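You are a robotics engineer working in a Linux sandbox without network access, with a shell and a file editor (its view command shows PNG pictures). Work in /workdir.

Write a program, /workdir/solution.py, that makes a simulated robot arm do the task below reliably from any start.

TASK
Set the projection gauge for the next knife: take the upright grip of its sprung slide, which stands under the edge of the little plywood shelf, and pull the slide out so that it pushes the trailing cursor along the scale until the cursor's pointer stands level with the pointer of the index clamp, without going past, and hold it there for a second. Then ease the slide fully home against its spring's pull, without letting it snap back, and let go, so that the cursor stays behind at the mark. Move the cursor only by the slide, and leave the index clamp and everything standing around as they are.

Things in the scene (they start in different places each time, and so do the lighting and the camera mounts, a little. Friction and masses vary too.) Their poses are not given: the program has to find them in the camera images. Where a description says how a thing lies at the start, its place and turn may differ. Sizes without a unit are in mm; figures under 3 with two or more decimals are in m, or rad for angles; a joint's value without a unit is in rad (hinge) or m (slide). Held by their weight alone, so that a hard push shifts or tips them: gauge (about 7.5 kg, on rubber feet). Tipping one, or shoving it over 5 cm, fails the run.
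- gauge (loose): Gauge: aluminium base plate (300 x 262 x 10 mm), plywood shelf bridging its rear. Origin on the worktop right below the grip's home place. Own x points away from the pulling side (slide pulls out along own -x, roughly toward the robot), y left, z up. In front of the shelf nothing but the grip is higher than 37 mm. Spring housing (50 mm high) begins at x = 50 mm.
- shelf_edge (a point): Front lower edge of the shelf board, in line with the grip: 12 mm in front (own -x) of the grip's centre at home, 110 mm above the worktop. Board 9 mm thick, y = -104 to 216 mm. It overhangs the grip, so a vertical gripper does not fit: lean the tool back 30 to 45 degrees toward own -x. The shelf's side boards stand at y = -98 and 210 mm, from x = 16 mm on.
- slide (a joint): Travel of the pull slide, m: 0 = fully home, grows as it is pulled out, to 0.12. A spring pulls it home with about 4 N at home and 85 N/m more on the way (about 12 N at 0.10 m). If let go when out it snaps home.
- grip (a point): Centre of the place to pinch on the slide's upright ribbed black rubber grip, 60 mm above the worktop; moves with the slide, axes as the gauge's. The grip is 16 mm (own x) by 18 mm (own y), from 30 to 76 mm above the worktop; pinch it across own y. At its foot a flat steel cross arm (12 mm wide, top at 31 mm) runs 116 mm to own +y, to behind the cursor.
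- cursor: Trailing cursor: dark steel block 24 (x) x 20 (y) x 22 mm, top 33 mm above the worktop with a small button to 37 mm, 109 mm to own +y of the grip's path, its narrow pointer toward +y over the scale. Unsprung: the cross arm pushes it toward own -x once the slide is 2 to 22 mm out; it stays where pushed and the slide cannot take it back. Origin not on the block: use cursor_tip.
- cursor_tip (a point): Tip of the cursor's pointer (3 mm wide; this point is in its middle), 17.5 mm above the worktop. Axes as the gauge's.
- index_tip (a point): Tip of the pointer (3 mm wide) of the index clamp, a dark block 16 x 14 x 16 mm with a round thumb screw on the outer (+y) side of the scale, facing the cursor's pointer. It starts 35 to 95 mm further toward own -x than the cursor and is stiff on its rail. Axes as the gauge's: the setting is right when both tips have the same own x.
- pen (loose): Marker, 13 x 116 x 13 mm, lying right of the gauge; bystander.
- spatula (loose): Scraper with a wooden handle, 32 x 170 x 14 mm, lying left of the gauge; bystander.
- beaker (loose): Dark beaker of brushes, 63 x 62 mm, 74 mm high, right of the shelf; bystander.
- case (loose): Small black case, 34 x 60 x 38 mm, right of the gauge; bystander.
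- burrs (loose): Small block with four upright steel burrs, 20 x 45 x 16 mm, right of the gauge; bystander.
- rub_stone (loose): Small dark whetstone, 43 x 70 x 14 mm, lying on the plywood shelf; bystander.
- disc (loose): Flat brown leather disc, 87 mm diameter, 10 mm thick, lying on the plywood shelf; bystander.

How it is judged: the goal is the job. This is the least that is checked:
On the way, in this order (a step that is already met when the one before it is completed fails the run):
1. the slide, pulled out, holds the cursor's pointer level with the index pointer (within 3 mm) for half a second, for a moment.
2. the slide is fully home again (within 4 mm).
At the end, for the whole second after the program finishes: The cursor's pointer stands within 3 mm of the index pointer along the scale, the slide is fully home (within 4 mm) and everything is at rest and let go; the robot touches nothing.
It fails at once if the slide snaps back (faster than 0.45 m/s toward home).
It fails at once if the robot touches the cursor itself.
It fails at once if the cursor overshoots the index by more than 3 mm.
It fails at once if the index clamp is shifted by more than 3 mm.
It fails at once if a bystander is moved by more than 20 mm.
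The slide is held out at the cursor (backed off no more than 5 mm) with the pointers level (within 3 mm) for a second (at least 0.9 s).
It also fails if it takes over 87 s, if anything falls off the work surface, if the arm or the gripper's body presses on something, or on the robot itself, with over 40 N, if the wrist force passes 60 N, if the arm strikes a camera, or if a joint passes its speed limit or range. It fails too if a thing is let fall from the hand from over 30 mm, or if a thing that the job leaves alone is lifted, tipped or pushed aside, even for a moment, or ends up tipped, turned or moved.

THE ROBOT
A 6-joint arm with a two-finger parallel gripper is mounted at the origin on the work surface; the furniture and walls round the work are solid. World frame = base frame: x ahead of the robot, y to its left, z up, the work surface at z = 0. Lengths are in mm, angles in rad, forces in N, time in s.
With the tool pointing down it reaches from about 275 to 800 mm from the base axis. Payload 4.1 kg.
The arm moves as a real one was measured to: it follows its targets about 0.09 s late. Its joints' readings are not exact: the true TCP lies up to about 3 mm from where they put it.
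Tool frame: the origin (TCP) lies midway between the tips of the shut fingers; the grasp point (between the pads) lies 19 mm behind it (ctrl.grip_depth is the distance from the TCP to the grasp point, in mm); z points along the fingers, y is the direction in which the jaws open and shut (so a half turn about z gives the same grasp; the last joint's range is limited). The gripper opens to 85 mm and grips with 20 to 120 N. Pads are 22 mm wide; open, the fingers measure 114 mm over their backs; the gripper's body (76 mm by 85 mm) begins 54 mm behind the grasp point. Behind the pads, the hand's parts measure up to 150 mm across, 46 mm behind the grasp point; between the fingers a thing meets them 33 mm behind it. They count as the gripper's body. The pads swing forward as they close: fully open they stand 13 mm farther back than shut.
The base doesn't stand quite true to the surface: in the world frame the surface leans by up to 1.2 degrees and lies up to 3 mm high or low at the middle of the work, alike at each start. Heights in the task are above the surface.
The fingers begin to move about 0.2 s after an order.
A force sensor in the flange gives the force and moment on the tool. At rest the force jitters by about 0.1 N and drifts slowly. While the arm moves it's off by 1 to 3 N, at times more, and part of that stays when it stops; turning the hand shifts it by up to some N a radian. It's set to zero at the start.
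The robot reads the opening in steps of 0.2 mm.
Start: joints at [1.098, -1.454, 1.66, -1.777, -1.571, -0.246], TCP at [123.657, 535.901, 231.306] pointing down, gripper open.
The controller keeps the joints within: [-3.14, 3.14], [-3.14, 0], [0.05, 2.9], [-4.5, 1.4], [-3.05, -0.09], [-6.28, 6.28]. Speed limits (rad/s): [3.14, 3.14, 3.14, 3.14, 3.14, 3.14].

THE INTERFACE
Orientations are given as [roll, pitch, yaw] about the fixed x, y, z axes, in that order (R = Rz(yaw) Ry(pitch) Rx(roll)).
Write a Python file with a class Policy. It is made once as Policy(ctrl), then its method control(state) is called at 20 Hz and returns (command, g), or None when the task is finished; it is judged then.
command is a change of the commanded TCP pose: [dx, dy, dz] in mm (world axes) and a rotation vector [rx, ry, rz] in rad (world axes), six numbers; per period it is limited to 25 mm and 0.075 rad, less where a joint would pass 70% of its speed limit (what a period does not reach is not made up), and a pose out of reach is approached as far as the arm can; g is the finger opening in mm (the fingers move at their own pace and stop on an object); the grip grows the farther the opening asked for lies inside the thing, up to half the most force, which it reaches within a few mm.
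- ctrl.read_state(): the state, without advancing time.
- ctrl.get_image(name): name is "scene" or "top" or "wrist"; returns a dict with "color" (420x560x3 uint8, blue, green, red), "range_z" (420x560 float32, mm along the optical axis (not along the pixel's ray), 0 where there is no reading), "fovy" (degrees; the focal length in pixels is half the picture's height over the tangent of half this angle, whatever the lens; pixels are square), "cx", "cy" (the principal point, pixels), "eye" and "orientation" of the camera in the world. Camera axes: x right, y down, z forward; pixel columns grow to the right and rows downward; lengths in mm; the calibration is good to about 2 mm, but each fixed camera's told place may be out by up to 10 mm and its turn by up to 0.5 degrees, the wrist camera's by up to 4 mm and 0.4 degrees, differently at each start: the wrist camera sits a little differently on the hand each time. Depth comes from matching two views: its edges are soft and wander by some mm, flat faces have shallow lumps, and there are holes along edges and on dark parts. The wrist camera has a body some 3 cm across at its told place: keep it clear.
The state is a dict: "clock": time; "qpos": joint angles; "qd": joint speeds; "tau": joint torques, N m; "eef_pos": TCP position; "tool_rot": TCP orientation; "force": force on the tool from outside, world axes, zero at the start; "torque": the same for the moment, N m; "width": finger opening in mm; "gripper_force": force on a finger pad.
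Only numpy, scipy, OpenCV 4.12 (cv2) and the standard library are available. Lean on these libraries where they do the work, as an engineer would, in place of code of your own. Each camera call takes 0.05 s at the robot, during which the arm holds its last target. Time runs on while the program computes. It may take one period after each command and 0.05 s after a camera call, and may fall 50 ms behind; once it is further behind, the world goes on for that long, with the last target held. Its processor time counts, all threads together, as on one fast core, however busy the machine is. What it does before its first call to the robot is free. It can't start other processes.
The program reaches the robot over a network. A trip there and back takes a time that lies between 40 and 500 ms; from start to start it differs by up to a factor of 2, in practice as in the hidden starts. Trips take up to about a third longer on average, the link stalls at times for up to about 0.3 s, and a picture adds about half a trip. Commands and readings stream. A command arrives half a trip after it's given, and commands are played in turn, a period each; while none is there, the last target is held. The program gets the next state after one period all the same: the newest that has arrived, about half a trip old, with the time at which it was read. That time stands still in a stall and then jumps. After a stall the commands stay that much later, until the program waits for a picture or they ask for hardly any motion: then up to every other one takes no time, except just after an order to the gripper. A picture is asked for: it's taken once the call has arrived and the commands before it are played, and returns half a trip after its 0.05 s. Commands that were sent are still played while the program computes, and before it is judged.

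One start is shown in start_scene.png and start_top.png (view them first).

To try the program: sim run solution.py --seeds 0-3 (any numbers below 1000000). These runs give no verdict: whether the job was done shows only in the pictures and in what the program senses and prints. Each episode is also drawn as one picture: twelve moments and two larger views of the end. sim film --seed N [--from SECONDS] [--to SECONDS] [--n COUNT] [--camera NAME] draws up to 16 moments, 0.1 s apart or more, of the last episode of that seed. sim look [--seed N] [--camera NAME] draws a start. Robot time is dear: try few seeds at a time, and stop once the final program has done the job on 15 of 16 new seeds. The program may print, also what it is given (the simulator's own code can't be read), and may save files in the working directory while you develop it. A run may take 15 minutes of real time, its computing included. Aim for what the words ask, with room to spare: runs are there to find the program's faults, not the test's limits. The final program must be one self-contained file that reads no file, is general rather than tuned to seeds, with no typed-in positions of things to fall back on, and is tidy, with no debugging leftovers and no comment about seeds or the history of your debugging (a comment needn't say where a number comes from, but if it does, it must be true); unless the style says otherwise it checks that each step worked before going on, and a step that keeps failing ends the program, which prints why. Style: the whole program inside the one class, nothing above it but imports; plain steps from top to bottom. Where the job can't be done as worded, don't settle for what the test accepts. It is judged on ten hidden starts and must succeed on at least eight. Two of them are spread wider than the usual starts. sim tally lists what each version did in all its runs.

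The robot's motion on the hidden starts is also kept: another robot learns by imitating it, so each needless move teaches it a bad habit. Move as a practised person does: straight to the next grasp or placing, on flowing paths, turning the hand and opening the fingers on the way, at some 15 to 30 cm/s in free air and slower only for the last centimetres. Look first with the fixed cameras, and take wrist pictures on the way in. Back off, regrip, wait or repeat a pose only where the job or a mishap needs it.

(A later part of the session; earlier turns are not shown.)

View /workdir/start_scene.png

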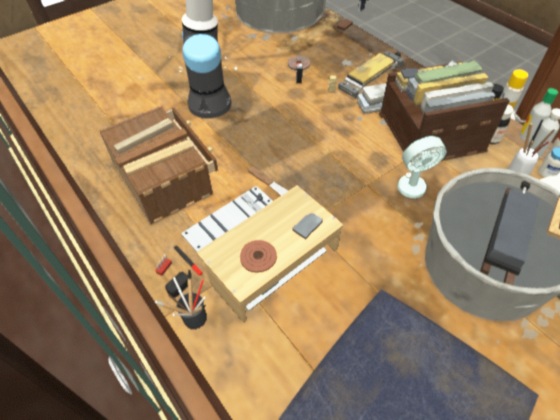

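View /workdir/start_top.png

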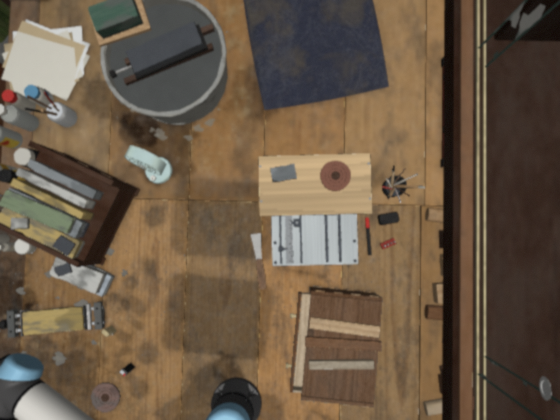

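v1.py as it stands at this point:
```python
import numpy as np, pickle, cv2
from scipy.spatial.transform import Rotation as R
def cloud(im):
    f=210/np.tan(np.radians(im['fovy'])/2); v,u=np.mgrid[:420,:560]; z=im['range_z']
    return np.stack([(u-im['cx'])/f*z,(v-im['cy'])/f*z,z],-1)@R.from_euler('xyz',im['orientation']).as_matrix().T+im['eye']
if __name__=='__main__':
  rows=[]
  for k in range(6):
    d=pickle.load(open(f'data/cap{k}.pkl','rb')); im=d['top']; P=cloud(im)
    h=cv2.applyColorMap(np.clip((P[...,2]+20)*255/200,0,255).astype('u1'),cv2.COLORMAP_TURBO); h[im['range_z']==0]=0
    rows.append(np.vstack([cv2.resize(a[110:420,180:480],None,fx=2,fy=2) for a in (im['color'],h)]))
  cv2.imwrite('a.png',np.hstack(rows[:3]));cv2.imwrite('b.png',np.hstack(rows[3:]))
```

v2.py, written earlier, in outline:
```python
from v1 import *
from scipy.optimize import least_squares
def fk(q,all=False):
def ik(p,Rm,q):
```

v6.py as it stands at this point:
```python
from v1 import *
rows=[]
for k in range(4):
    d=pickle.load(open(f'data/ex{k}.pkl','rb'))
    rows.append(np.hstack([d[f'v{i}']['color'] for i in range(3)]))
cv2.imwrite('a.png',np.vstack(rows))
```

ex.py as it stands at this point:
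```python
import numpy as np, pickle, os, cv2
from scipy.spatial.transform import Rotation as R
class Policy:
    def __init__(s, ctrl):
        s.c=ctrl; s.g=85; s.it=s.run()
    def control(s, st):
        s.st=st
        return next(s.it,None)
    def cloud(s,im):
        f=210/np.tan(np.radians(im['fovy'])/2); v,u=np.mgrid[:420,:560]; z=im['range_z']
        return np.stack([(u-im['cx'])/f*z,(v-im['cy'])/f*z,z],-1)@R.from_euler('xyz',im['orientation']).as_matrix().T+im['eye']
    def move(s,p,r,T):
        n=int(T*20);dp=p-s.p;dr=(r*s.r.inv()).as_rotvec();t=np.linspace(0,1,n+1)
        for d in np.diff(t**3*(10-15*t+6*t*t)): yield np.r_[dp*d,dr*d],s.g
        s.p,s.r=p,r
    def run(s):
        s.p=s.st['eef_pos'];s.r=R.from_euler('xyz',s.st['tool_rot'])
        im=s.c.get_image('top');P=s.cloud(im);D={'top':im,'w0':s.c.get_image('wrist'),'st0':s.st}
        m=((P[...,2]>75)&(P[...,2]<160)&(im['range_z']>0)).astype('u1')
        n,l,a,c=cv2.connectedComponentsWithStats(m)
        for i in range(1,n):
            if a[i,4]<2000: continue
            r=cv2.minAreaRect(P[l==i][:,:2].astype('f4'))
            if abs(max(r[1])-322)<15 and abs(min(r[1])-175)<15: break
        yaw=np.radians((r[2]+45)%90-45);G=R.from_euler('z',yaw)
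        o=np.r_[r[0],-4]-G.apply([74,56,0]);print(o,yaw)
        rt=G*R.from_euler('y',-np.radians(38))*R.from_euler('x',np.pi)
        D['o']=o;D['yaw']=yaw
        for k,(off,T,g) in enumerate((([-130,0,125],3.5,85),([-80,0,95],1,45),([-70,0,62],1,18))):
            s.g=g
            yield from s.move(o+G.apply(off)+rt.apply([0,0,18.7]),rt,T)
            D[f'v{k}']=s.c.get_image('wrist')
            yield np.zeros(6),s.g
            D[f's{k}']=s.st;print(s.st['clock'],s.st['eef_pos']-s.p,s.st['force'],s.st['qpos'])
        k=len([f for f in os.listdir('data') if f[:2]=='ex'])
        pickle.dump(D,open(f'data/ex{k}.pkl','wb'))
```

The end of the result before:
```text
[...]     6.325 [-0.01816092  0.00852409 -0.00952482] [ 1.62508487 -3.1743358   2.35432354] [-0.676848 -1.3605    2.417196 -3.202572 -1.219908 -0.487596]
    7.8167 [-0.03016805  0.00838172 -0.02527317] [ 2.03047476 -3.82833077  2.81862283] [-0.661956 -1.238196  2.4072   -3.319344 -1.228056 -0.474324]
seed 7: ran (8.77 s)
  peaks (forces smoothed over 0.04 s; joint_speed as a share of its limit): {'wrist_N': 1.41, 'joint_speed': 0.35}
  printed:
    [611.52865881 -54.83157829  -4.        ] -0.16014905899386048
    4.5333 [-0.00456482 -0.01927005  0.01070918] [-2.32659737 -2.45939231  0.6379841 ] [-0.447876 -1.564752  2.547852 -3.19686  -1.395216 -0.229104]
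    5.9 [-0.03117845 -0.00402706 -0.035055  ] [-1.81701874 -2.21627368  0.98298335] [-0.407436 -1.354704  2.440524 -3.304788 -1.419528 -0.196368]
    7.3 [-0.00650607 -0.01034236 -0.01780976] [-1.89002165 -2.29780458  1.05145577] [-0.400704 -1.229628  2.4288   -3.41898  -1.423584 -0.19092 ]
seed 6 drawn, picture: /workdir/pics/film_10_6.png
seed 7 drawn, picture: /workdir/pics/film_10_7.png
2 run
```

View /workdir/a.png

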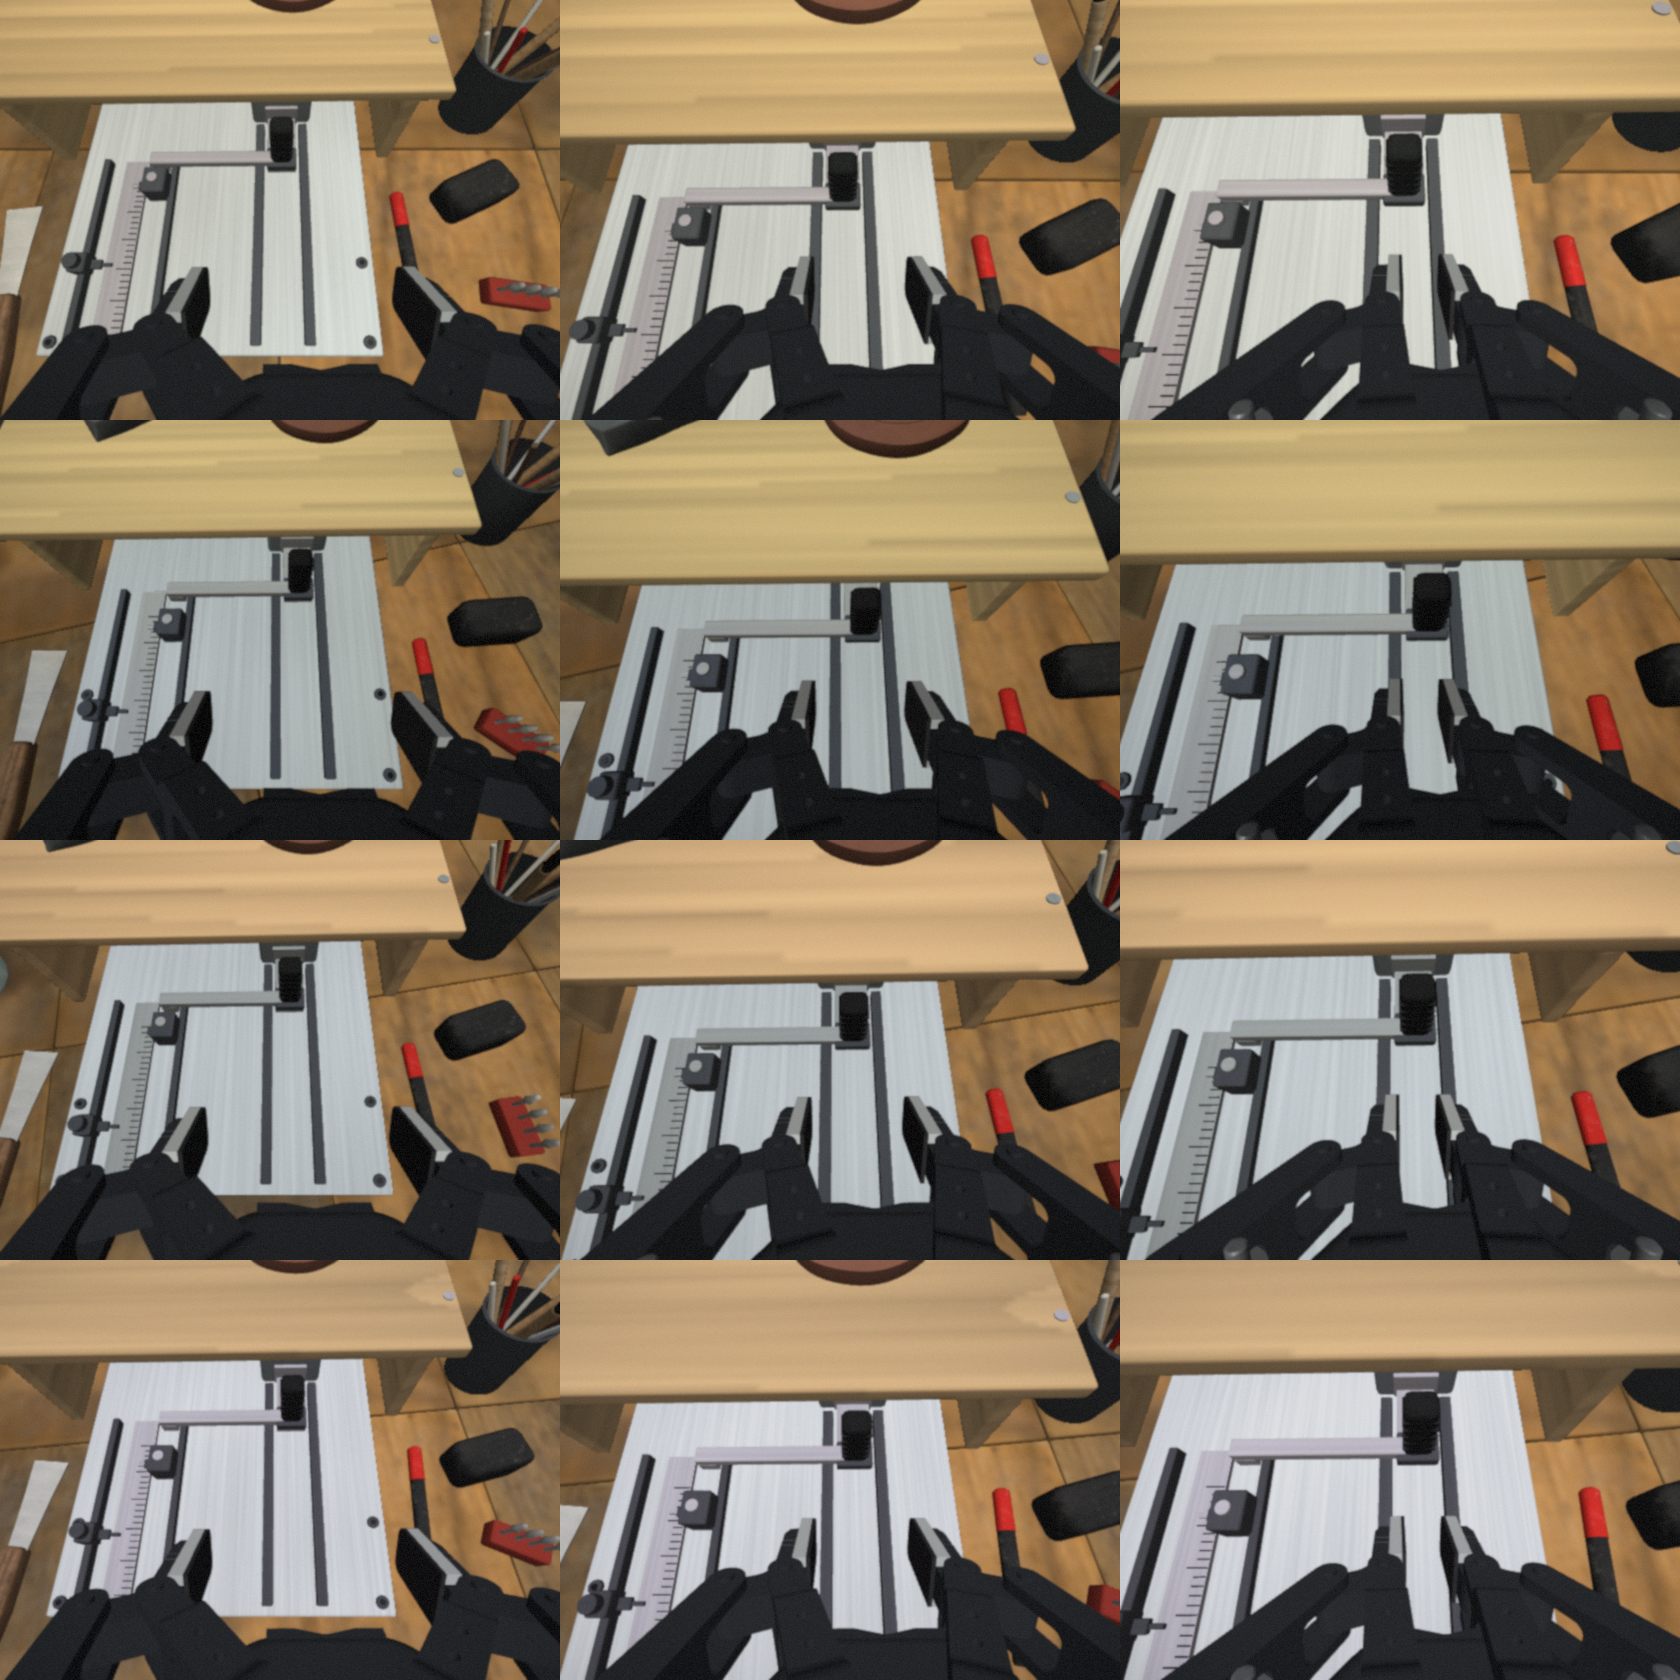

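```bash
cd /workdir; sed -e 's/(\[-130,0,125\],3.5,85),(\[-80,0,95\],1,45),(\[-70,0,62\],1,18)/([-130,110,125],3.2,85),([-65,125,85],1.2,85),([-130,40,110],1.2,85)/' ex.py > ex2.py; sim run ex2.py --seeds 8-9
cat > v6.py <<'E'
from v1 import *
rows=[]
for k in (4,5):
    d=pickle.load(open(f'data/ex{k}.pkl','rb'))
    rows.append(np.hstack([d[f'v{i}']['color'] for i in range(3)]))
d=pickle.load(open(f'data/ex4.pkl','rb'));e=pickle.load(open(f'data/ex1.pkl','rb'))
rows.append(np.hstack([cv2.resize(d['v1']['color'][130:330,180:390],(840,800),interpolation=cv2.INTER_CUBIC),cv2.resize(e['v2']['color'][190:390,0:210],(840,800),interpolation=cv2.INTER_CUBIC)]))
cv2.imwrite('a.png',np.vstack(rows))
E
python3 v6.py
```

View /workdir/a.png

```text
seed 8: ran (9.29 s)
  peaks (forces smoothed over 0.04 s; joint_speed as a share of its limit): {'wrist_N': 3.91, 'joint_speed': 0.41}
  printed:
    [577.72069858 -98.10859608  -4.        ] 0.11314501476801851
    4.5167 [-0.00399751  0.00286211 -0.02286939] [-1.43126246  5.35838471 -2.86088926] [-0.572292 -1.753044  2.66946  -3.03114  -1.17048  -0.572436]
    6.1583 [ 0.00574172 -0.00887694 -0.02017302] [-1.82902847  4.43470962 -2.11996116] [-0.39804  -1.403544  2.546616 -3.311976 -1.264872 -0.416172]
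    7.8 [ 0.01461404 -0.03656833  0.00996569] [-1.39306948  5.53606101 -2.09783932] [-0.764484 -1.662744  2.636412 -3.007572 -1.07748  -0.758988]
seed 9: ran (9.13 s)
  peaks (forces smoothed over 0.04 s; joint_speed as a share of its limit): {'wrist_N': 1.71, 'joint_speed': 0.53}
  printed:
    [ 573.87615786 -177.973658     -4.        ] 0.09924761654744105
    4.3417 [0.02110919 0.02309917 0.00899945] [-2.29589746 -0.60582541 -1.27222366] [-0.809124 -1.754976  2.636136 -2.89992  -1.06386  -0.790476]
    5.9833 [ 0.01549142  0.05849499 -0.00286782] [-2.5419932  -1.93084189 -0.87173121] [-0.612132 -1.418688  2.535672 -3.22212  -1.157052 -0.596664]
    7.6083 [ 0.01962413 -0.0043406   0.03566829] [-2.38054838 -1.7726089  -0.58476449] [-0.948228 -1.623576  2.565792 -2.885448 -1.008312 -0.938676]
seed 8 drawn, picture: /workdir/pics/film_12_8.png
seed 9 drawn, picture: /workdir/pics/film_12_9.png
2 run
```

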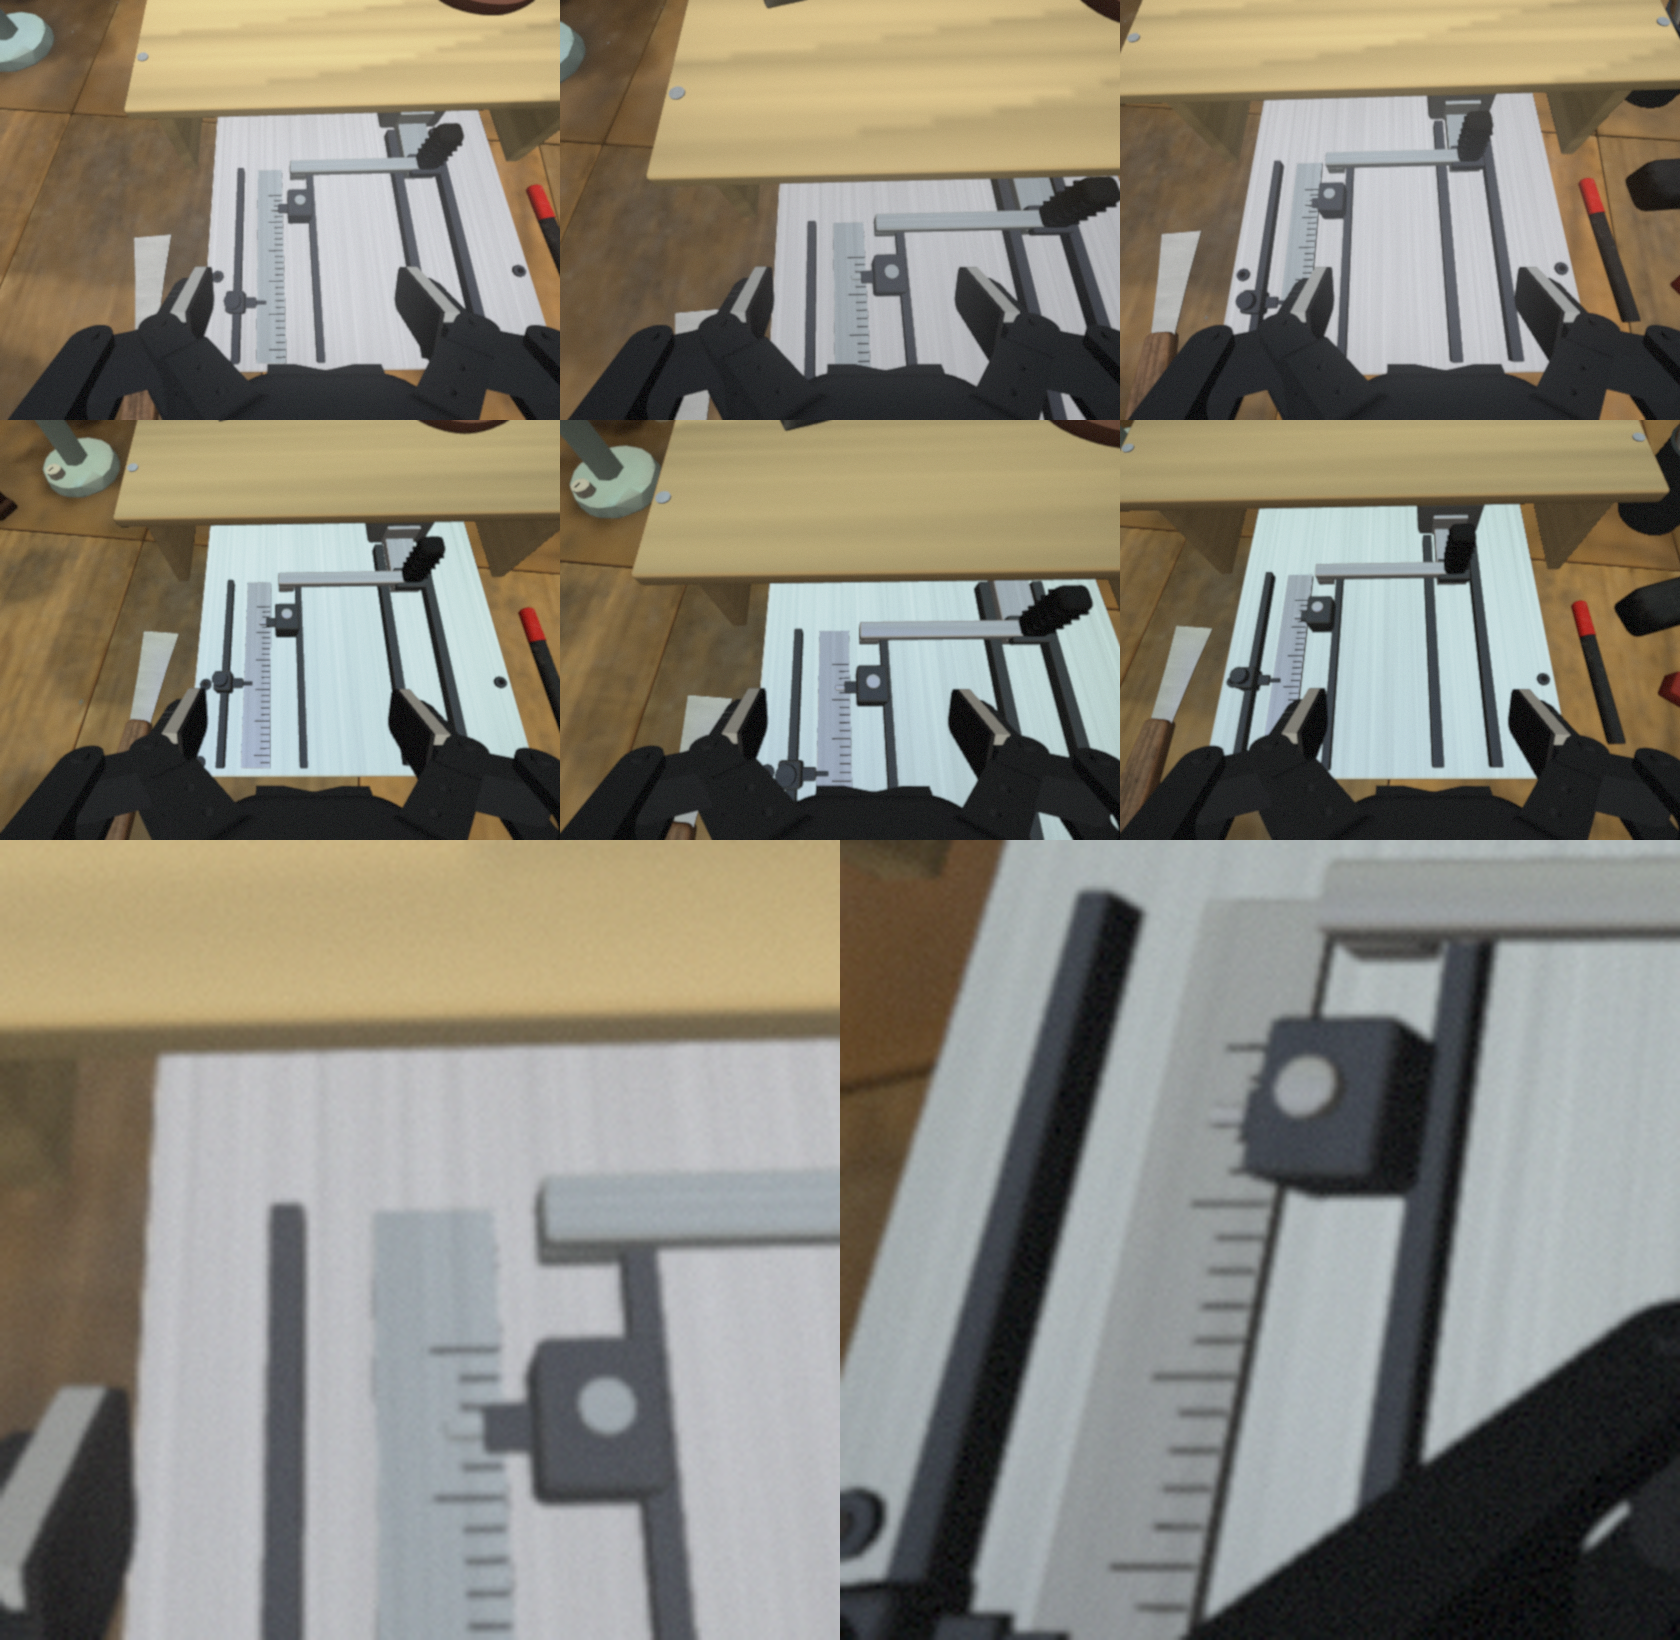

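```bash
cd /workdir; cat > v7.py <<'E'
from v1 import *
np.set_printoptions(precision=3,suppress=True,linewidth=220)
def ortho(im,o,G,z,xs,ys,src=None):
    X,Y=np.meshgrid(xs,ys,indexing='ij');P=np.stack([X,Y,X*0+z],-1)@G.T+o
    C=(P-im['eye'])@R.from_euler('xyz',im['orientation']).as_matrix();f=210/np.tan(np.radians(im['fovy'])/2)
    return cv2.remap(im['color'] if src is None else src,(C[...,0]/C[...,2]*f+im['cx']).astype('f4'),(C[...,1]/C[...,2]*f+im['cy']).astype('f4'),cv2.INTER_CUBIC)
def frame(im,o,yaw):
    G=R.from_euler('z',yaw).as_matrix();P=cloud(im)[im['range_z']>0]
    for it in range(2):
        Q=(P-o)@G
        m=(Q[:,0]>-140)&(Q[:,0]<40)&(Q[:,1]>-50)&(Q[:,1]<170)&(Q[:,2]<28)&(Q[:,2]>0);q=Q[m]
        A=np.c_[q[:,:2],np.ones(len(q))];w=abs(q[:,2]-np.median(q[:,2]))<4
        for t in(2,1.5,1,1): c=np.linalg.lstsq(A[w],q[w,2],rcond=None)[0];w=abs(A@c-q[:,2])<t
        o=o+G@[0,0,c[2]-10];G=G@R.from_rotvec([c[1],-c[0],0]).as_matrix()
    Q=(P-o)@G
    sh=Q[(abs(Q[:,2]-119)<6)&(Q[:,0]>10)];tb=Q[abs(Q[:,2])<5]
    print('n',G[:,2],'shelf',np.median(sh[:,2]).round(1),'table',np.median(tb[:,2]).round(1),'rms',np.std((A@c-q[:,2])[w]).round(2),end=' ')
    xs=np.arange(-110,-25,.5);ys=np.arange(-50,50,.25);best=[]
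    for a in np.radians(np.arange(-3,3.01,.1)):
        Ga=G@R.from_euler('z',a).as_matrix();g=ortho(im,o,Ga,15,xs,ys)[...,1].astype(float).mean(0)
        best.append(((np.diff(g)**2).sum(),a))
    a=max(best)[1];G=G@R.from_euler('z',a).as_matrix();print('dyaw',np.degrees(a).round(1),end=' ')
    Q=(P-o)@G;t=Q[(abs(Q[:,0])<35)&(abs(Q[:,1])<35)&(Q[:,2]>72)&(Q[:,2]<80)]
    c=np.percentile(t[:,:2],[3,97],axis=0);print('grip',c.ravel(),np.median(t[:,2]))
    o=o+G@np.r_[c.mean(0),0];print('   o',o)
    return o,G
if __name__=='__main__':
  T=[];Hs=[]
  for k,v in ((0,0),(1,0),(2,0),(3,0),(4,0),(5,0),(5,2),(5,1)):
    d=pickle.load(open(f'data/ex{k}.pkl','rb'));im=d[f'v{v}']
    o,G=frame(im,d['o'],d['yaw'])
    xs=np.arange(50,-170,-1/3);ys=np.arange(185,-70,-1/3)
    if (k,v) in((0,0),(4,0)):
        I=ortho(im,o,G,17.5,xs,ys);Q=(cloud(im)[im['range_z']>0]-o)@G
        H=np.zeros_like(I);col=cv2.applyColorMap(np.clip(Q[:,2]*255/50,0,255).astype('u1'),cv2.COLORMAP_TURBO)[:,0]
        for i in np.argsort(Q[:,2]):
            if Q[i,2]<90: cv2.circle(H,(int((185-Q[i,1])*3),int((50-Q[i,0])*3)),2,col[i].tolist(),-1)
        for J in(I,H):
            for x in range(40,-170,-20): cv2.putText(J,str(x),(0,(50-x)*3),0,.4,(0,0,255));J[(50-x)*3,::6]=(0,0,255)
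            for y in range(180,-70,-20): cv2.putText(J,str(y),((185-y)*3,10),0,.4,(0,0,255));J[::6,(185-y)*3]=(0,0,255)
        T.append(np.hstack([I,H]))
  cv2.imwrite('a.png',np.vstack(T))
E
python3 v7.py
```

View /workdir/a.png

```text
n [0.012 0.018 1.   ] shelf 118.8 table -0.1 rms 0.5 dyaw 0.0 grip [-12.774  -1.366  12.626  13.517] 75.20035963035807
   o [587.631 -61.214  -0.369]
n [0.011 0.021 1.   ] shelf 119.1 table -0.1 rms 0.5 dyaw -0.1 grip [-21.299 -15.616  -5.131  -0.196] 75.46536696970313
   o [ 583.342 -130.272   -3.247]
n [0.016 0.021 1.   ] shelf 118.6 table -0.0 rms 0.5 dyaw 0.1 grip [-12.191  -8.439  10.235   6.331] 74.86476186199477
   o [610.398 -55.717  -1.349]
n [0.012 0.019 1.   ] shelf 118.7 table -0.1 rms 0.5 dyaw 0.1 grip [-12.538  -9.412  12.382   6.034] 75.35952450076007
   o [ 604.541 -146.077    1.748]
n [0.006 0.021 1.   ] shelf 118.8 table -0.2 rms 0.5 dyaw 0.8 grip [-21.001 -11.551   2.674   2.637] 75.07745710248956
   o [ 565.275 -183.435    2.841]
n [0.011 0.021 1.   ] shelf 118.8 table -0.3 rms 0.5 dyaw 0.1 grip [-12.934  -3.04   12.209  13.133] 75.06577194731774
   o [576.782 -93.138  -0.355]
n [0.011 0.021 1.   ] shelf 118.8 table -0.2 rms 0.5 dyaw 0.2 grip [-13.172  -3.258   1.86   11.891] 75.1640477790578
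   o [571.601 -94.48   -0.694]
n [0.011 0.021 1.   ] shelf 118.8 table -0.3 rms 0.5 dyaw 0.2 grip [-12.061  -2.01    1.141  13.399] 75.1395463286506
   o [571.635 -93.088  -0.574]
```

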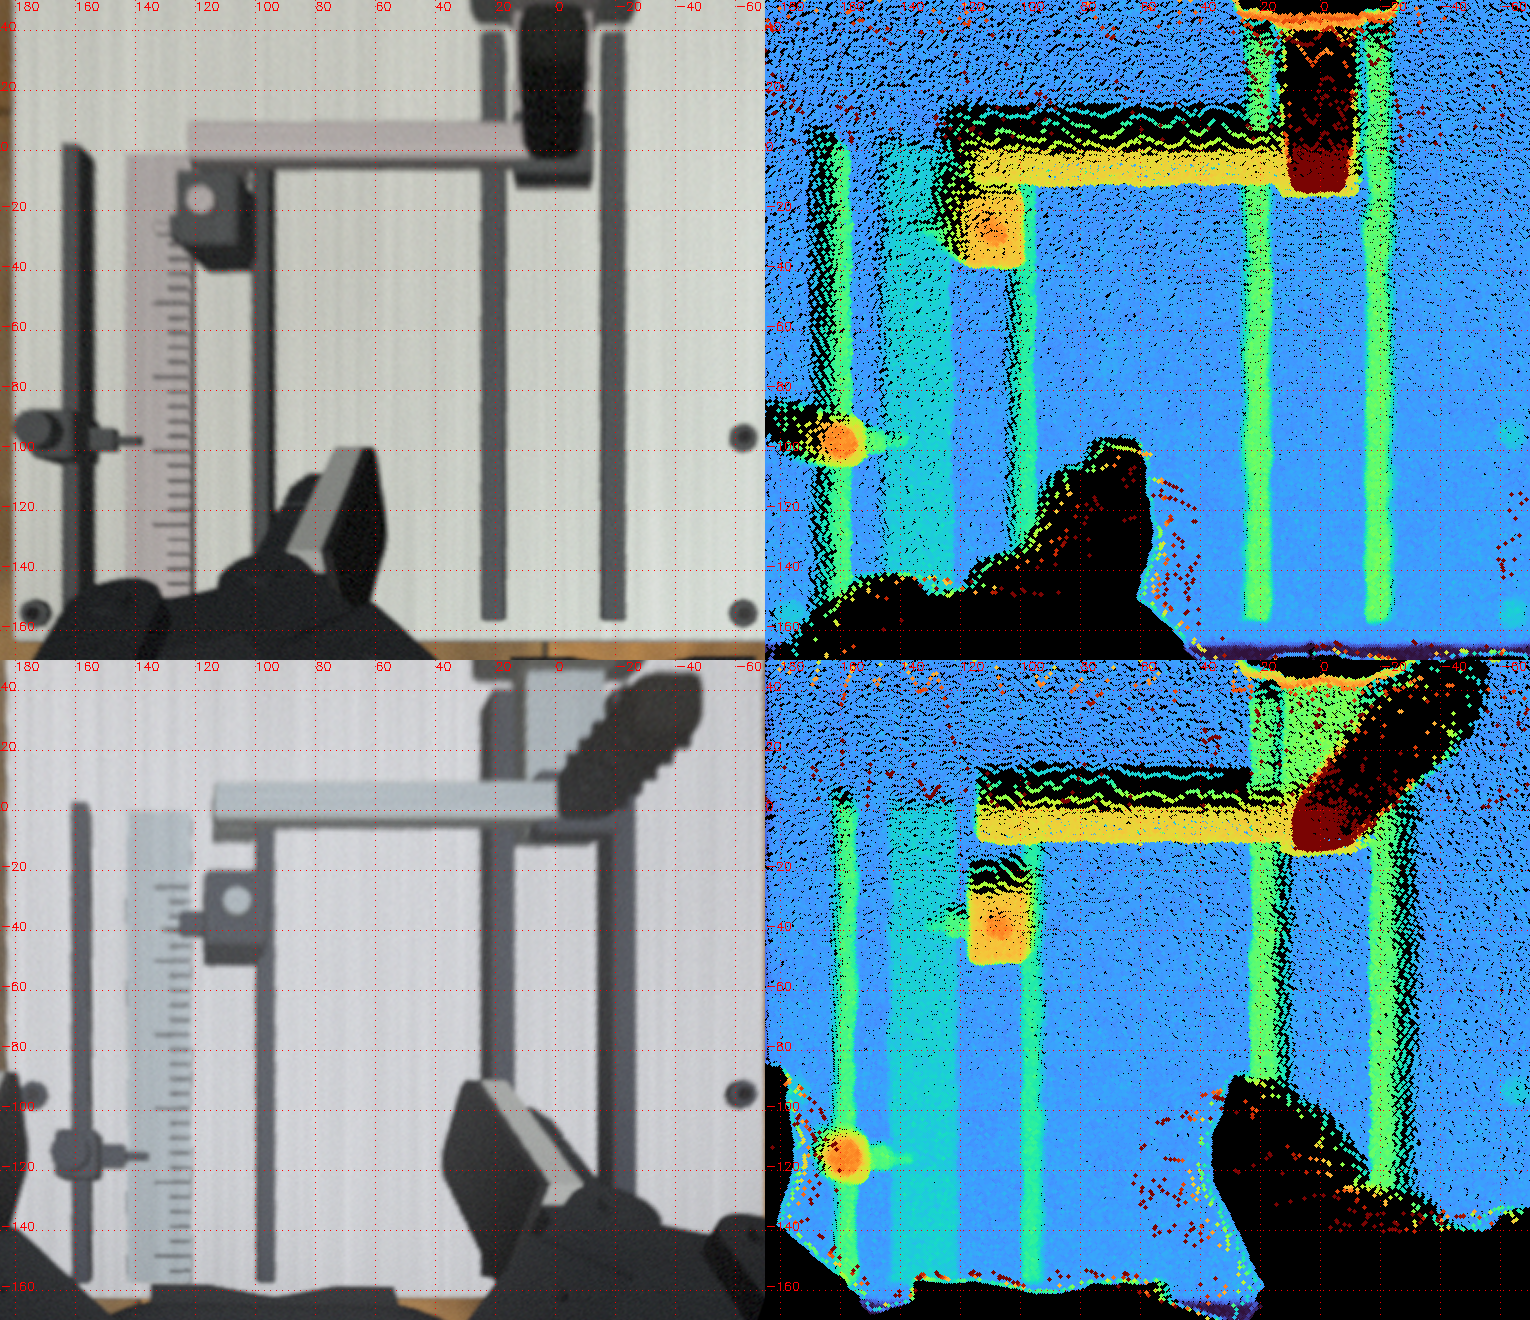

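```bash
cd /workdir; cat > v8.py <<'E'
import io,contextlib
with contextlib.redirect_stdout(io.StringIO()):
    from v2 import *
from v7 import ortho,frame
from scipy.spatial import cKDTree
d=pickle.load(open('data/cap1.pkl','rb'));P=cloud(d['top'])[d['top']['range_z']>0]
P[:,2]+= -((P[:,0]-550)*-.015+(P[:,1]+80)*-.023-1.2)+((P[:,0]-550)*-.011+(P[:,1]+80)*-.02-1)
B=P[(P[:,0]>20)&(P[:,0]<400)&(P[:,1]<-130)&(P[:,1]>-430)&(P[:,2]<180)];tr=cKDTree(B);print(B[:,2].max())
for g,yaw in (((565,-183),.11),((565,-183),-.2),((565,-183),.3),((540,-220),0),((540,-220),.35),((540,-220),-.3),((530,-40),-.35),((530,-40),.35)):
  out=[]
  for lean in (33,36,38,42):
    c=[];q3=[]
    for pull in (0,40,80,115):
      Rm=(R.from_euler('y',.011)*R.from_euler('x',-.02)*R.from_euler('z',yaw)*R.from_euler('y',-np.radians(lean))*R.from_euler('x',np.pi)).as_matrix()
      p=np.r_[g,61]+Rm[:,2]*18.7-(pull+7)*np.array([np.cos(yaw),np.sin(yaw),0])
      q=ik(p,Rm,np.array([-.4,-1.5,2.2,-3,-1.57,-1.57]));o=fk(q);a,b=o[2][:3,3],o[3][:3,3]
      c.append(tr.query(a+np.linspace(-.1,1,12)[:,None]*(b-a))[0].min()-42);q3.append(q[2])
    out+=[min(c)]
  print(g,yaw,np.array(out),max(q3))
T=[]
for k,v in ((4,0),(4,1),(5,0),(5,1)):
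    d=pickle.load(open(f'data/ex{k}.pkl','rb'));im=d[f'v{v}']
    with contextlib.redirect_stdout(io.StringIO()): o,G=frame(im,d['o'],d['yaw'])
    xs=np.arange(-10,-60,-.125);ys=np.arange(145,95,-.125)
    a=ortho(im,o,G,17.5,xs,ys);b=ortho(im,o,G,37,xs,ys);a[:,ys<121]=b[:,ys<121];T.append(a)
cv2.imwrite('a.png',np.hstack(T))
E
python3 v8.py
```

View /workdir/a.png

```text
166.2453152184056
(565, -183) 0.11 [35.599 26.394 19.141  0.943] 2.563625763434554
(565, -183) -0.2 [25.893 15.984 10.476 -7.247] 2.662538834785292
(565, -183) 0.3 [46.511 36.097 28.232 13.461] 2.4456750794649778
(540, -220) 0 [32.158 21.453 13.442 -1.873] 2.6112825300571383
(540, -220) 0.35 [52.232 43.069 36.678 24.281] 2.3783762947104408
(540, -220) -0.3 [ 23.326  10.561   2.606 -13.623] 2.696604240511231
(530, -40) -0.35 [89.34  81.811 77.223 69.305] 2.7656735896327143
(530, -40) 0.35 [55.394 45.382 39.397 28.572] 2.714780630738895
```

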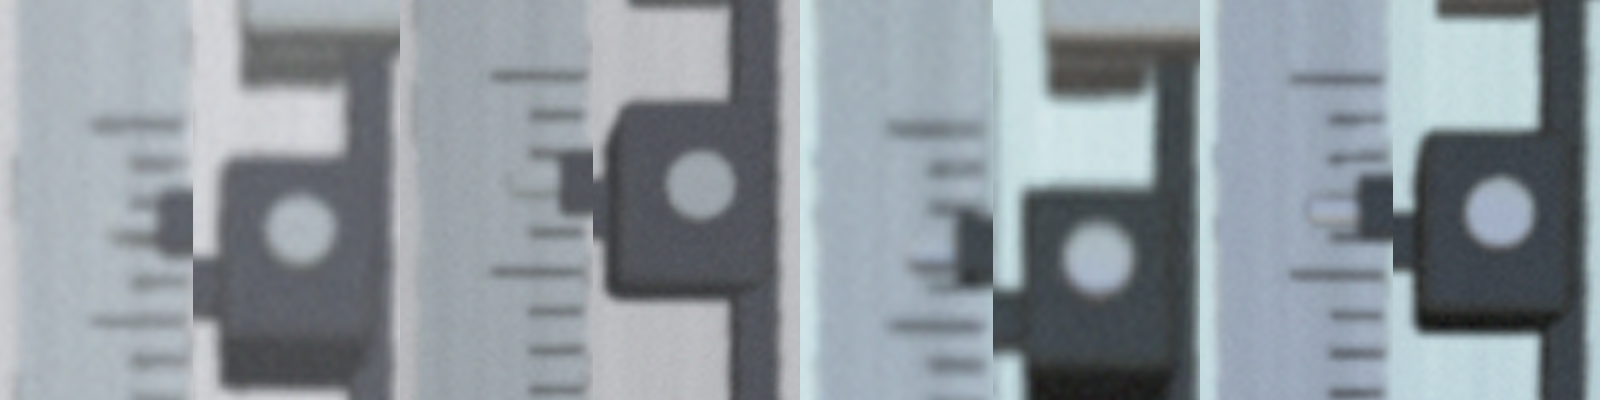

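```bash
cd /workdir; cat > solution.py <<'E'
import cv2
import numpy as np
from scipy.spatial.transform import Rotation


class Policy:
    """Sets the projection gauge. Lengths in mm; places are in the gauge's frame unless said otherwise."""

    PERIOD = 0.05

    # The gauge.
    SHELF_SIZE = (172.0, 320.0)
    SHELF_CENTRE = (74.0, 56.0, 0.0)
    SHELF_TOP = 119.0
    PLATE_TOP = 10.0
    GRIP_FRONT = -8.0
    GRIP_WIDTH = 18.0
    GUIDE_Y, GUIDE_Z, GUIDE_WIDTH = 20.0, 16.0, 8.0
    BUTTON_Y, BUTTON_Z, BUTTON_RADIUS = 109.0, 37.0, 4.4
    INDEX_Y, INDEX_Z = 141.5, 17.5
    CURSOR_LEAD = 20.0          # a pushed cursor's pointer runs this far ahead of the grip

    # The open hand, in the tool frame.
    PAD_SIDE_X = 11.0
    PALM_Z = -73.5

    # The plan. The lean keeps the hand off the shelf and the wrist high over the worktop.
    LEAN = np.radians(36.0)
    LOOK = np.array([-140.0, 0.0, 120.0])
    PINCH = np.array([-6.5, 0.0, 60.0])
    CLEAR = np.array([-65.0, 0.0, 90.0])
    OPEN, SHUT = 44.0, 10.0
    CHECK_SHORT = 5.0           # the long pull ends this far before the mark
    AIM_SHORT = 0.5             # the pointer is aimed just short of the mark, never past it
    LEVEL = 1.2
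    HOLD_TIME = 1.1
    TRIES = 3

    class Failed(Exception):
        """A step did not work."""

    def __init__(self, ctrl):
        self.ctrl = ctrl
        self.state = None
        self.position = self.rotation = self.opening = None     # as commanded, world frame
        self.origin = self.axes = None                          # the gauge in the world frame
        self.eye_error = np.zeros(3)                            # wrist camera, in its own axes
        self.steps = self.job()

    def control(self, state):
        self.state = state
        try:
            return next(self.steps, None)
        except self.Failed as why:
            print(f"Stopped: {why}")
            return None

    # ---------------------------------------------------------------- the job

    def job(self):
        self.position = np.array(self.state["eef_pos"], float)
        self.rotation = Rotation.from_euler("xyz", self.state["tool_rot"])

        # 1. Find the shelf from above, and check the wrist camera against the open fingers.
        self.see("top", self.find_shelf)
        self.see("wrist", self.calibrate_wrist)

        # 2. Go in under the shelf, looking closely on the way, and pinch the grip.
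        self.opening = self.OPEN
        for _ in range(self.TRIES):
            yield from self.move(self.LOOK, speed=300, ramp=0.7)
            index = self.see("wrist", self.find_gauge)
            if (yield from self.pinch()):
                break
            yield from self.let_go()
        else:
            yield from self.move(self.CLEAR, speed=150)
            raise self.Failed("could not get hold of the grip")

        # 3. Pull the cursor to the mark and hold it there.
        trouble = None
        try:
            yield from self.pull_to_mark(index)
        except self.Failed as why:
            trouble = why

        # 4. Whatever came of the pull, ease the slide home before letting go.
        yield from self.ease_home()
        yield from self.let_go()
        yield from self.move(self.CLEAR, speed=150)
        if trouble:
            raise trouble

        # 5. Check the result.
        gap = self.see("wrist", self.find_gap)
        slide = -self.see("wrist", self.find_grip)[0]
        if abs(gap) > 3 or abs(slide) > 4:
            raise self.Failed(f"pointer left {gap:.1f} mm short of the mark, slide {slide:.1f} mm out")
        print(f"Done: pointer {gap:.1f} mm short of the mark, slide {slide:.1f} mm out.")

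    def pinch(self):
        """Moves onto the grip and shuts the fingers; says whether they hold it."""
        if not (yield from self.move(self.PINCH, speed=170, ramp=0.6, force_limit=20)):
            return False
        self.opening = self.SHUT
        firm = yield from self.wait(3.0, lambda s: s["gripper_force"] > 25)
        return firm and abs(self.state["width"] - self.GRIP_WIDTH) < 3

    def pull_to_mark(self, index):
        travel = -index - self.CURSOR_LEAD - self.CHECK_SHORT
        if not (yield from self.move(self.PINCH - [travel, 0, 0], speed=90, ramp=0.6, force_limit=35)):
            raise self.Failed("the slide is jammed")
        gap = self.see("wrist", self.find_gap)
        for _ in range(self.TRIES):
            if gap < self.LEVEL or gap > 3 * self.CHECK_SHORT:
                break
            travel += gap - self.AIM_SHORT
            yield from self.move(self.PINCH - [travel, 0, 0], speed=15, ramp=0.3)
            gap = self.see("wrist", self.find_gap)
        if not -3 < gap < self.LEVEL:
            raise self.Failed(f"the pointer stands {gap:.1f} mm short of the mark")
        yield from self.wait(self.HOLD_TIME)

    def ease_home(self):
        yield from self.move(self.PINCH, speed=80, ramp=0.7)

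    def let_go(self):
        self.opening = self.OPEN
        if not (yield from self.wait(3.0, lambda s: s["width"] > self.GRIP_WIDTH + 6)):
            raise self.Failed("the fingers do not open")

    # ---------------------------------------------------------------- moving

    def move(self, place, speed, ramp=0.4, force_limit=np.inf):
        """Takes the grasp point straight to a place, the hand leaning; False if it met resistance."""
        rotation = self.axes * Rotation.from_euler("xy", [np.pi, -self.LEAN])
        target = self.origin + self.axes.apply(place) + rotation.apply([0, 0, self.ctrl.grip_depth])
        shift = target - self.position
        turn = (rotation * self.rotation.inv()).as_rotvec()
        cruise = max(np.linalg.norm(shift) / speed, np.linalg.norm(turn) / 1.0, ramp)
        bell = np.hanning(round(ramp / self.PERIOD) + 2)[1:-1]
        shares = np.convolve(np.ones(int(np.ceil(cruise / self.PERIOD))), bell)
        force_before = np.array(self.state["force"])
        for share in shares / shares.sum():
            if np.linalg.norm(self.state["force"] - force_before) > force_limit:
                return False
            self.position = self.position + share * shift
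            self.rotation = Rotation.from_rotvec(share * turn) * self.rotation
            yield np.r_[share * shift, share * turn], self.opening
        return True

    def wait(self, seconds, until=lambda state: False):
        """Stands still for a time, or until the condition holds; says whether it came to hold."""
        yield np.zeros(6), self.opening
        end = self.state["clock"] + seconds
        while not until(self.state):
            if self.state["clock"] >= end:
                return False
            yield np.zeros(6), self.opening
        return True

    # ---------------------------------------------------------------- pictures

    def see(self, camera, reader):
        """Reads a picture, taking another if the reader cannot make it out."""
        for tries_left in reversed(range(self.TRIES)):
            image = dict(self.ctrl.get_image(camera))
            image["turn"] = Rotation.from_euler("xyz", image["orientation"])
            image["focal"] = image["color"].shape[0] / 2 / np.tan(np.radians(image["fovy"]) / 2)
            if camera == "wrist":
                image["eye"] = image["eye"] - image["turn"].apply(self.eye_error)
            try:
                return reader(image)
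            except self.Failed:
                if not tries_left:
                    raise

    @staticmethod
    def world_points(image, mask):
        rows, cols = np.nonzero(mask)
        rays = np.c_[cols - image["cx"], rows - image["cy"], np.full(len(rows), image["focal"])]
        depth = image["range_z"][rows, cols, None]
        return (rays * depth / image["focal"]) @ image["turn"].as_matrix().T + image["eye"]

    def gauge_points(self, image):
        return (self.world_points(image, image["range_z"] > 0) - self.origin) @ self.axes.as_matrix()

    def plan_view(self, image, xs, ys, z):
        """Brightness on a level grid of the gauge: a row for each x, a column for each y."""
        grid = np.stack(np.broadcast_arrays(xs[:, None], ys[None, :], z), axis=-1)
        seen = (grid @ self.axes.as_matrix().T + self.origin - image["eye"]) @ image["turn"].as_matrix()
        pixels = seen[..., :2] / seen[..., 2:] * image["focal"] + [image["cx"], image["cy"]]
        grey = cv2.cvtColor(image["color"], cv2.COLOR_BGR2GRAY).astype(np.float32)
        return cv2.remap(grey, pixels.astype(np.float32), None, cv2.INTER_LINEAR)

    @staticmethod
    def inside(points, low, high):
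        return points[np.all((points > low) & (points < high), axis=1)]

    def fit_plane(self, points, bands):
        """(a, b, c) of z = a x + b y + c, fitted to the points within ever narrower bands."""
        if len(points) < 1000:
            raise self.Failed("too few depth readings on the worktop or the base plate")
        design = np.c_[points[:, :2], np.ones(len(points))]
        plane = np.array([0, 0, np.median(points[:, 2])])
        for band in bands:
            near = np.abs(design @ plane - points[:, 2]) < band
            plane = np.linalg.lstsq(design[near], points[near, 2], rcond=None)[0]
        return plane

    def match(self, view, pattern, what):
        """Row and column of the view on which the pattern's middle fits best."""
        scores = cv2.matchTemplate(view, pattern.astype(np.float32), cv2.TM_CCOEFF_NORMED)
        _, best, _, (col, row) = cv2.minMaxLoc(scores)
        if best < 0.65:
            raise self.Failed(f"cannot make out {what}")
        return row + pattern.shape[0] // 2, col + pattern.shape[1] // 2

    # ---------------------------------------------------------------- finding things

    def find_shelf(self, image):
        """Sets a rough gauge frame from the rectangle of the shelf's size and height."""
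        valid = image["range_z"] > 0
        points = self.world_points(image, valid)
        plane = self.fit_plane(self.inside(points[::7], [0, -500, -40], [900, 500, 40]), (25, 12, 6, 5))
        height = np.zeros(valid.shape)
        height[valid] = points[:, 2] - points[:, :2] @ plane[:2] - plane[2]
        raised = (height > self.SHELF_TOP - 20) & (height < self.SHELF_TOP + 35)
        raised = cv2.morphologyEx(raised.astype(np.uint8), cv2.MORPH_CLOSE, np.ones((2, 2)))
        raised = cv2.morphologyEx(raised, cv2.MORPH_OPEN, np.ones((5, 5)))
        count, labels, stats, _ = cv2.connectedComponentsWithStats(raised)
        found = []
        for label in range(1, count):
            if stats[label, cv2.CC_STAT_AREA] > 1500:
                board = (labels == label) & (np.abs(height - self.SHELF_TOP) < 35)
                if board.any():
                    outline = self.world_points(image, board)[:, :2].astype(np.float32)
                    centre, size, angle = cv2.minAreaRect(outline)
                    misfit = np.abs(np.sort(size) - self.SHELF_SIZE).max()
                    found.append((misfit, centre, angle + 90 * (size[0] > size[1])))
        if not found or min(found)[0] > 30:
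            raise self.Failed("cannot find the gauge's shelf")
        _, centre, angle = min(found)
        yaw = (angle + 90) % 180 - 90
        self.axes = Rotation.from_euler("z", yaw, degrees=True)
        self.origin = np.r_[centre, 0] - self.axes.apply(self.SHELF_CENTRE)

    def calibrate_wrist(self, image):
        """Finds how far the wrist camera is off its told place from where it sees the open hand."""
        near = (image["range_z"] > 0) & (image["range_z"] < 200)
        near = cv2.erode(near.astype(np.uint8), np.ones((3, 3)))
        hand = (self.world_points(image, near) - self.position) @ self.rotation.as_matrix()
        pads = [self.inside(hand, [-20, y - 20, -42], [20, y + 20, 0]) for y in (-45, 45)]
        palm = self.inside(hand, [-20, -12, -110], [30, 12, -60])
        if min(len(part) for part in (*pads, palm)) < 100:
            raise self.Failed("the wrist camera does not see the fingers")
        side = np.mean([np.percentile(pad[:, 0], 85) for pad in pads])
        middle = np.mean([np.median(pad[pad[:, 0] < side - 5, 1]) for pad in pads])
        error = np.array([side - self.PAD_SIDE_X, middle, np.percentile(palm[:, 2], 98) - self.PALM_Z])
        if not np.all(np.abs(error) < 8):
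            raise self.Failed("the wrist camera sees the fingers in the wrong place")
        self.eye_error = (image["turn"].inv() * self.rotation).apply(error)

    def find_gauge(self, image):
        """Refines the gauge frame from a wrist picture; returns the index pointer's x."""
        # Height and tilt from the base plate.
        plate = self.inside(self.gauge_points(image)[::3], [-140, -50, -5], [40, 170, 25])
        a, b, c = self.fit_plane(plate, (4, 2, 1.5, 1))
        self.origin = self.origin + self.axes.apply([0, 0, c - self.PLATE_TOP])
        self.axes = self.axes * Rotation.from_rotvec([b, -a, 0])

        # Place from the grip.
        self.origin = self.origin + self.axes.apply(self.find_grip(image))

        # Line of travel from the two dark guides either side of the slide.
        ys = np.arange(-42, 42, 0.1)
        guides = np.abs(np.abs(np.linspace(-32, 32, 641)) - self.GUIDE_Y) > self.GUIDE_WIDTH / 2
        stations = np.arange(-80.0, -20.0, 5.0)
        middles = []
        for x in stations:
            strip = self.plan_view(image, x + np.arange(-2.0, 3.0), ys, self.GUIDE_Z)
            middles.append(ys[self.match(strip.mean(0)[None], guides[None], "the slide's guides")[1]])
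        slope, offset = np.polyfit(stations, middles, 1)
        self.origin = self.origin + self.axes.apply([0, offset, 0])
        self.axes = self.axes * Rotation.from_rotvec([0, 0, np.arctan(slope)])

        index = self.find_index(image)
        if not 25 < self.find_cursor(image) - index < 120 or index < -self.CURSOR_LEAD - 122:
            raise self.Failed("the cursor and the index are not where the slide can set them")
        return index

    def find_grip(self, image):
        """Where the grip's foot stands, from the depth readings on its front face."""
        grip = self.inside(self.gauge_points(image), [-45, -40, 42], [30, 40, 72])
        if len(grip) < 60:
            raise self.Failed("cannot make out the grip")
        y = np.median(grip[:, 1])
        front = np.median(grip[np.abs(grip[:, 1] - y) < 5, 0])
        return np.array([front - self.GRIP_FRONT, y, 0])

    def find_index(self, image):
        """x of the index pointer: a narrow dark bar over the plain side of the scale."""
        xs = np.arange(-160, -35, 0.1)
        strip = self.plan_view(image, xs, self.INDEX_Y + np.arange(-1.5, 2, 0.5), self.INDEX_Z)
        bar = np.abs(np.linspace(-5, 5, 101)) > 1.5
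        profile = strip.mean(1)[:, None]
        scores = cv2.matchTemplate(profile, bar[:, None].astype(np.float32), cv2.TM_CCOEFF_NORMED)[:, 0]
        flanks = np.minimum(profile[10:-90, 0], profile[90:-10, 0])
        contrast = (flanks - profile[50:-50, 0]) / (flanks + 20)
        best = np.argmax(np.where(contrast > 0.15, scores, 0))
        if contrast[best] <= 0.15 or scores[best] < 0.65:
            raise self.Failed("cannot make out the index pointer")
        return xs[best + 50]

    def find_cursor(self, image):
        """x of the cursor's pointer. The block hides it, but the bright button on top is in line with it."""
        xs = np.arange(-160, -5, 0.2)
        view = self.plan_view(image, xs, self.BUTTON_Y + np.arange(-12, 12, 0.2), self.BUTTON_Z)
        span = np.linspace(-7, 7, 71)
        button = np.hypot(span[:, None], span[None, :]) < self.BUTTON_RADIUS
        return xs[self.match(view, button, "the cursor's button")[0]]

    def find_gap(self, image):
        """How far the cursor's pointer still has to go."""
        return self.find_cursor(image) - self.find_index(image)
E
cat > off.py <<'E'
import pickle,numpy as np,time,glob
from solution import *
np.set_printoptions(precision=2,suppress=True,linewidth=220)
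class C:
    grip_depth=18.7
    def get_image(s,n): return s.im
for k,v in ((0,0),(0,1),(1,0),(1,1),(2,0),(3,0),(4,2),(5,2)):
    d=pickle.load(open(f'data/ex{k}.pkl','rb'));c=C();p=Policy(c)
    p.position=d['st0']['eef_pos'];p.rotation=Rotation.from_euler('xyz',d['st0']['tool_rot'])
    try:
        t0=time.time();c.im=d['top'];p.see('top',p.find_shelf);o=p.origin;y0=p.axes.as_euler('xyz',True)[2];t1=time.time()
        c.im=d['w0'];p.see('wrist',p.calibrate_wrist);t2=time.time()
        c.im=d[f'v{v}'];i=p.see('wrist',p.find_gauge);t3=time.time()
        print(k,v,o,round(y0,2),p.eye_error,p.origin,p.axes.as_euler('xyz',True),'idx %.1f cur %.1f'%(i,p.see('wrist',p.find_cursor)),p.see('wrist',p.find_grip),np.diff([t0,t1,t2,t3]))
        if k<4:
            c.im=d['v2'];print('     %.1f %.1f'%(p.see('wrist',p.find_index),p.see('wrist',p.find_cursor)),p.see('wrist',p.find_grip))
    except p.Failed as e: print(k,v,e)
E
python3 off.py
```

```text
0 0 [582.74 -69.9    0.  ] 0.8 [ 0.14 -0.27 -2.09] [583.38 -60.39  -2.37] [-0.96  0.73  1.14] idx -92.2 cur -22.2 [0.   0.11 0.  ] [0.1  0.01 0.16]
     -91.9 -22.2 [ 0.16 -0.39  0.  ]
0 1 cannot make out the slide's guides
1 0 too few depth readings on the worktop or the base plate
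1 1 too few depth readings on the worktop or the base plate
2 0 [607.21 -58.28   0.  ] -9.01 [-1.09 -0.15 -1.59] [607.8  -55.86  -2.91] [-1.21  0.72 -9.1 ] idx -109.8 cur -26.8 [-0.    0.38  0.  ] [0.05 0.01 0.13]
     -109.2 -26.4 [0.14 0.23 0.  ]
3 0 [ 601.26 -148.27    0.  ] -4.07 [ 1.18  0.48 -3.45] [ 601.24 -144.56   -1.26] [-1.08  0.62 -4.78] idx -99.7 cur -39.8 [ 0.02 -0.21  0.  ] [0.05 0.01 0.12]
     -99.4 -39.6 [ 0.49 -0.22  0.  ]
4 2 cannot make out the index pointer
5 2 [ 573.13 -102.35    0.  ] 6.67 [-1.51  0.71 -0.92] [573.44 -96.37  -1.28] [-1.11  0.75  6.62] idx -90.5 cur -37.8 [-0.    1.54  0.  ] [0.05 0.01 0.1 ]
```

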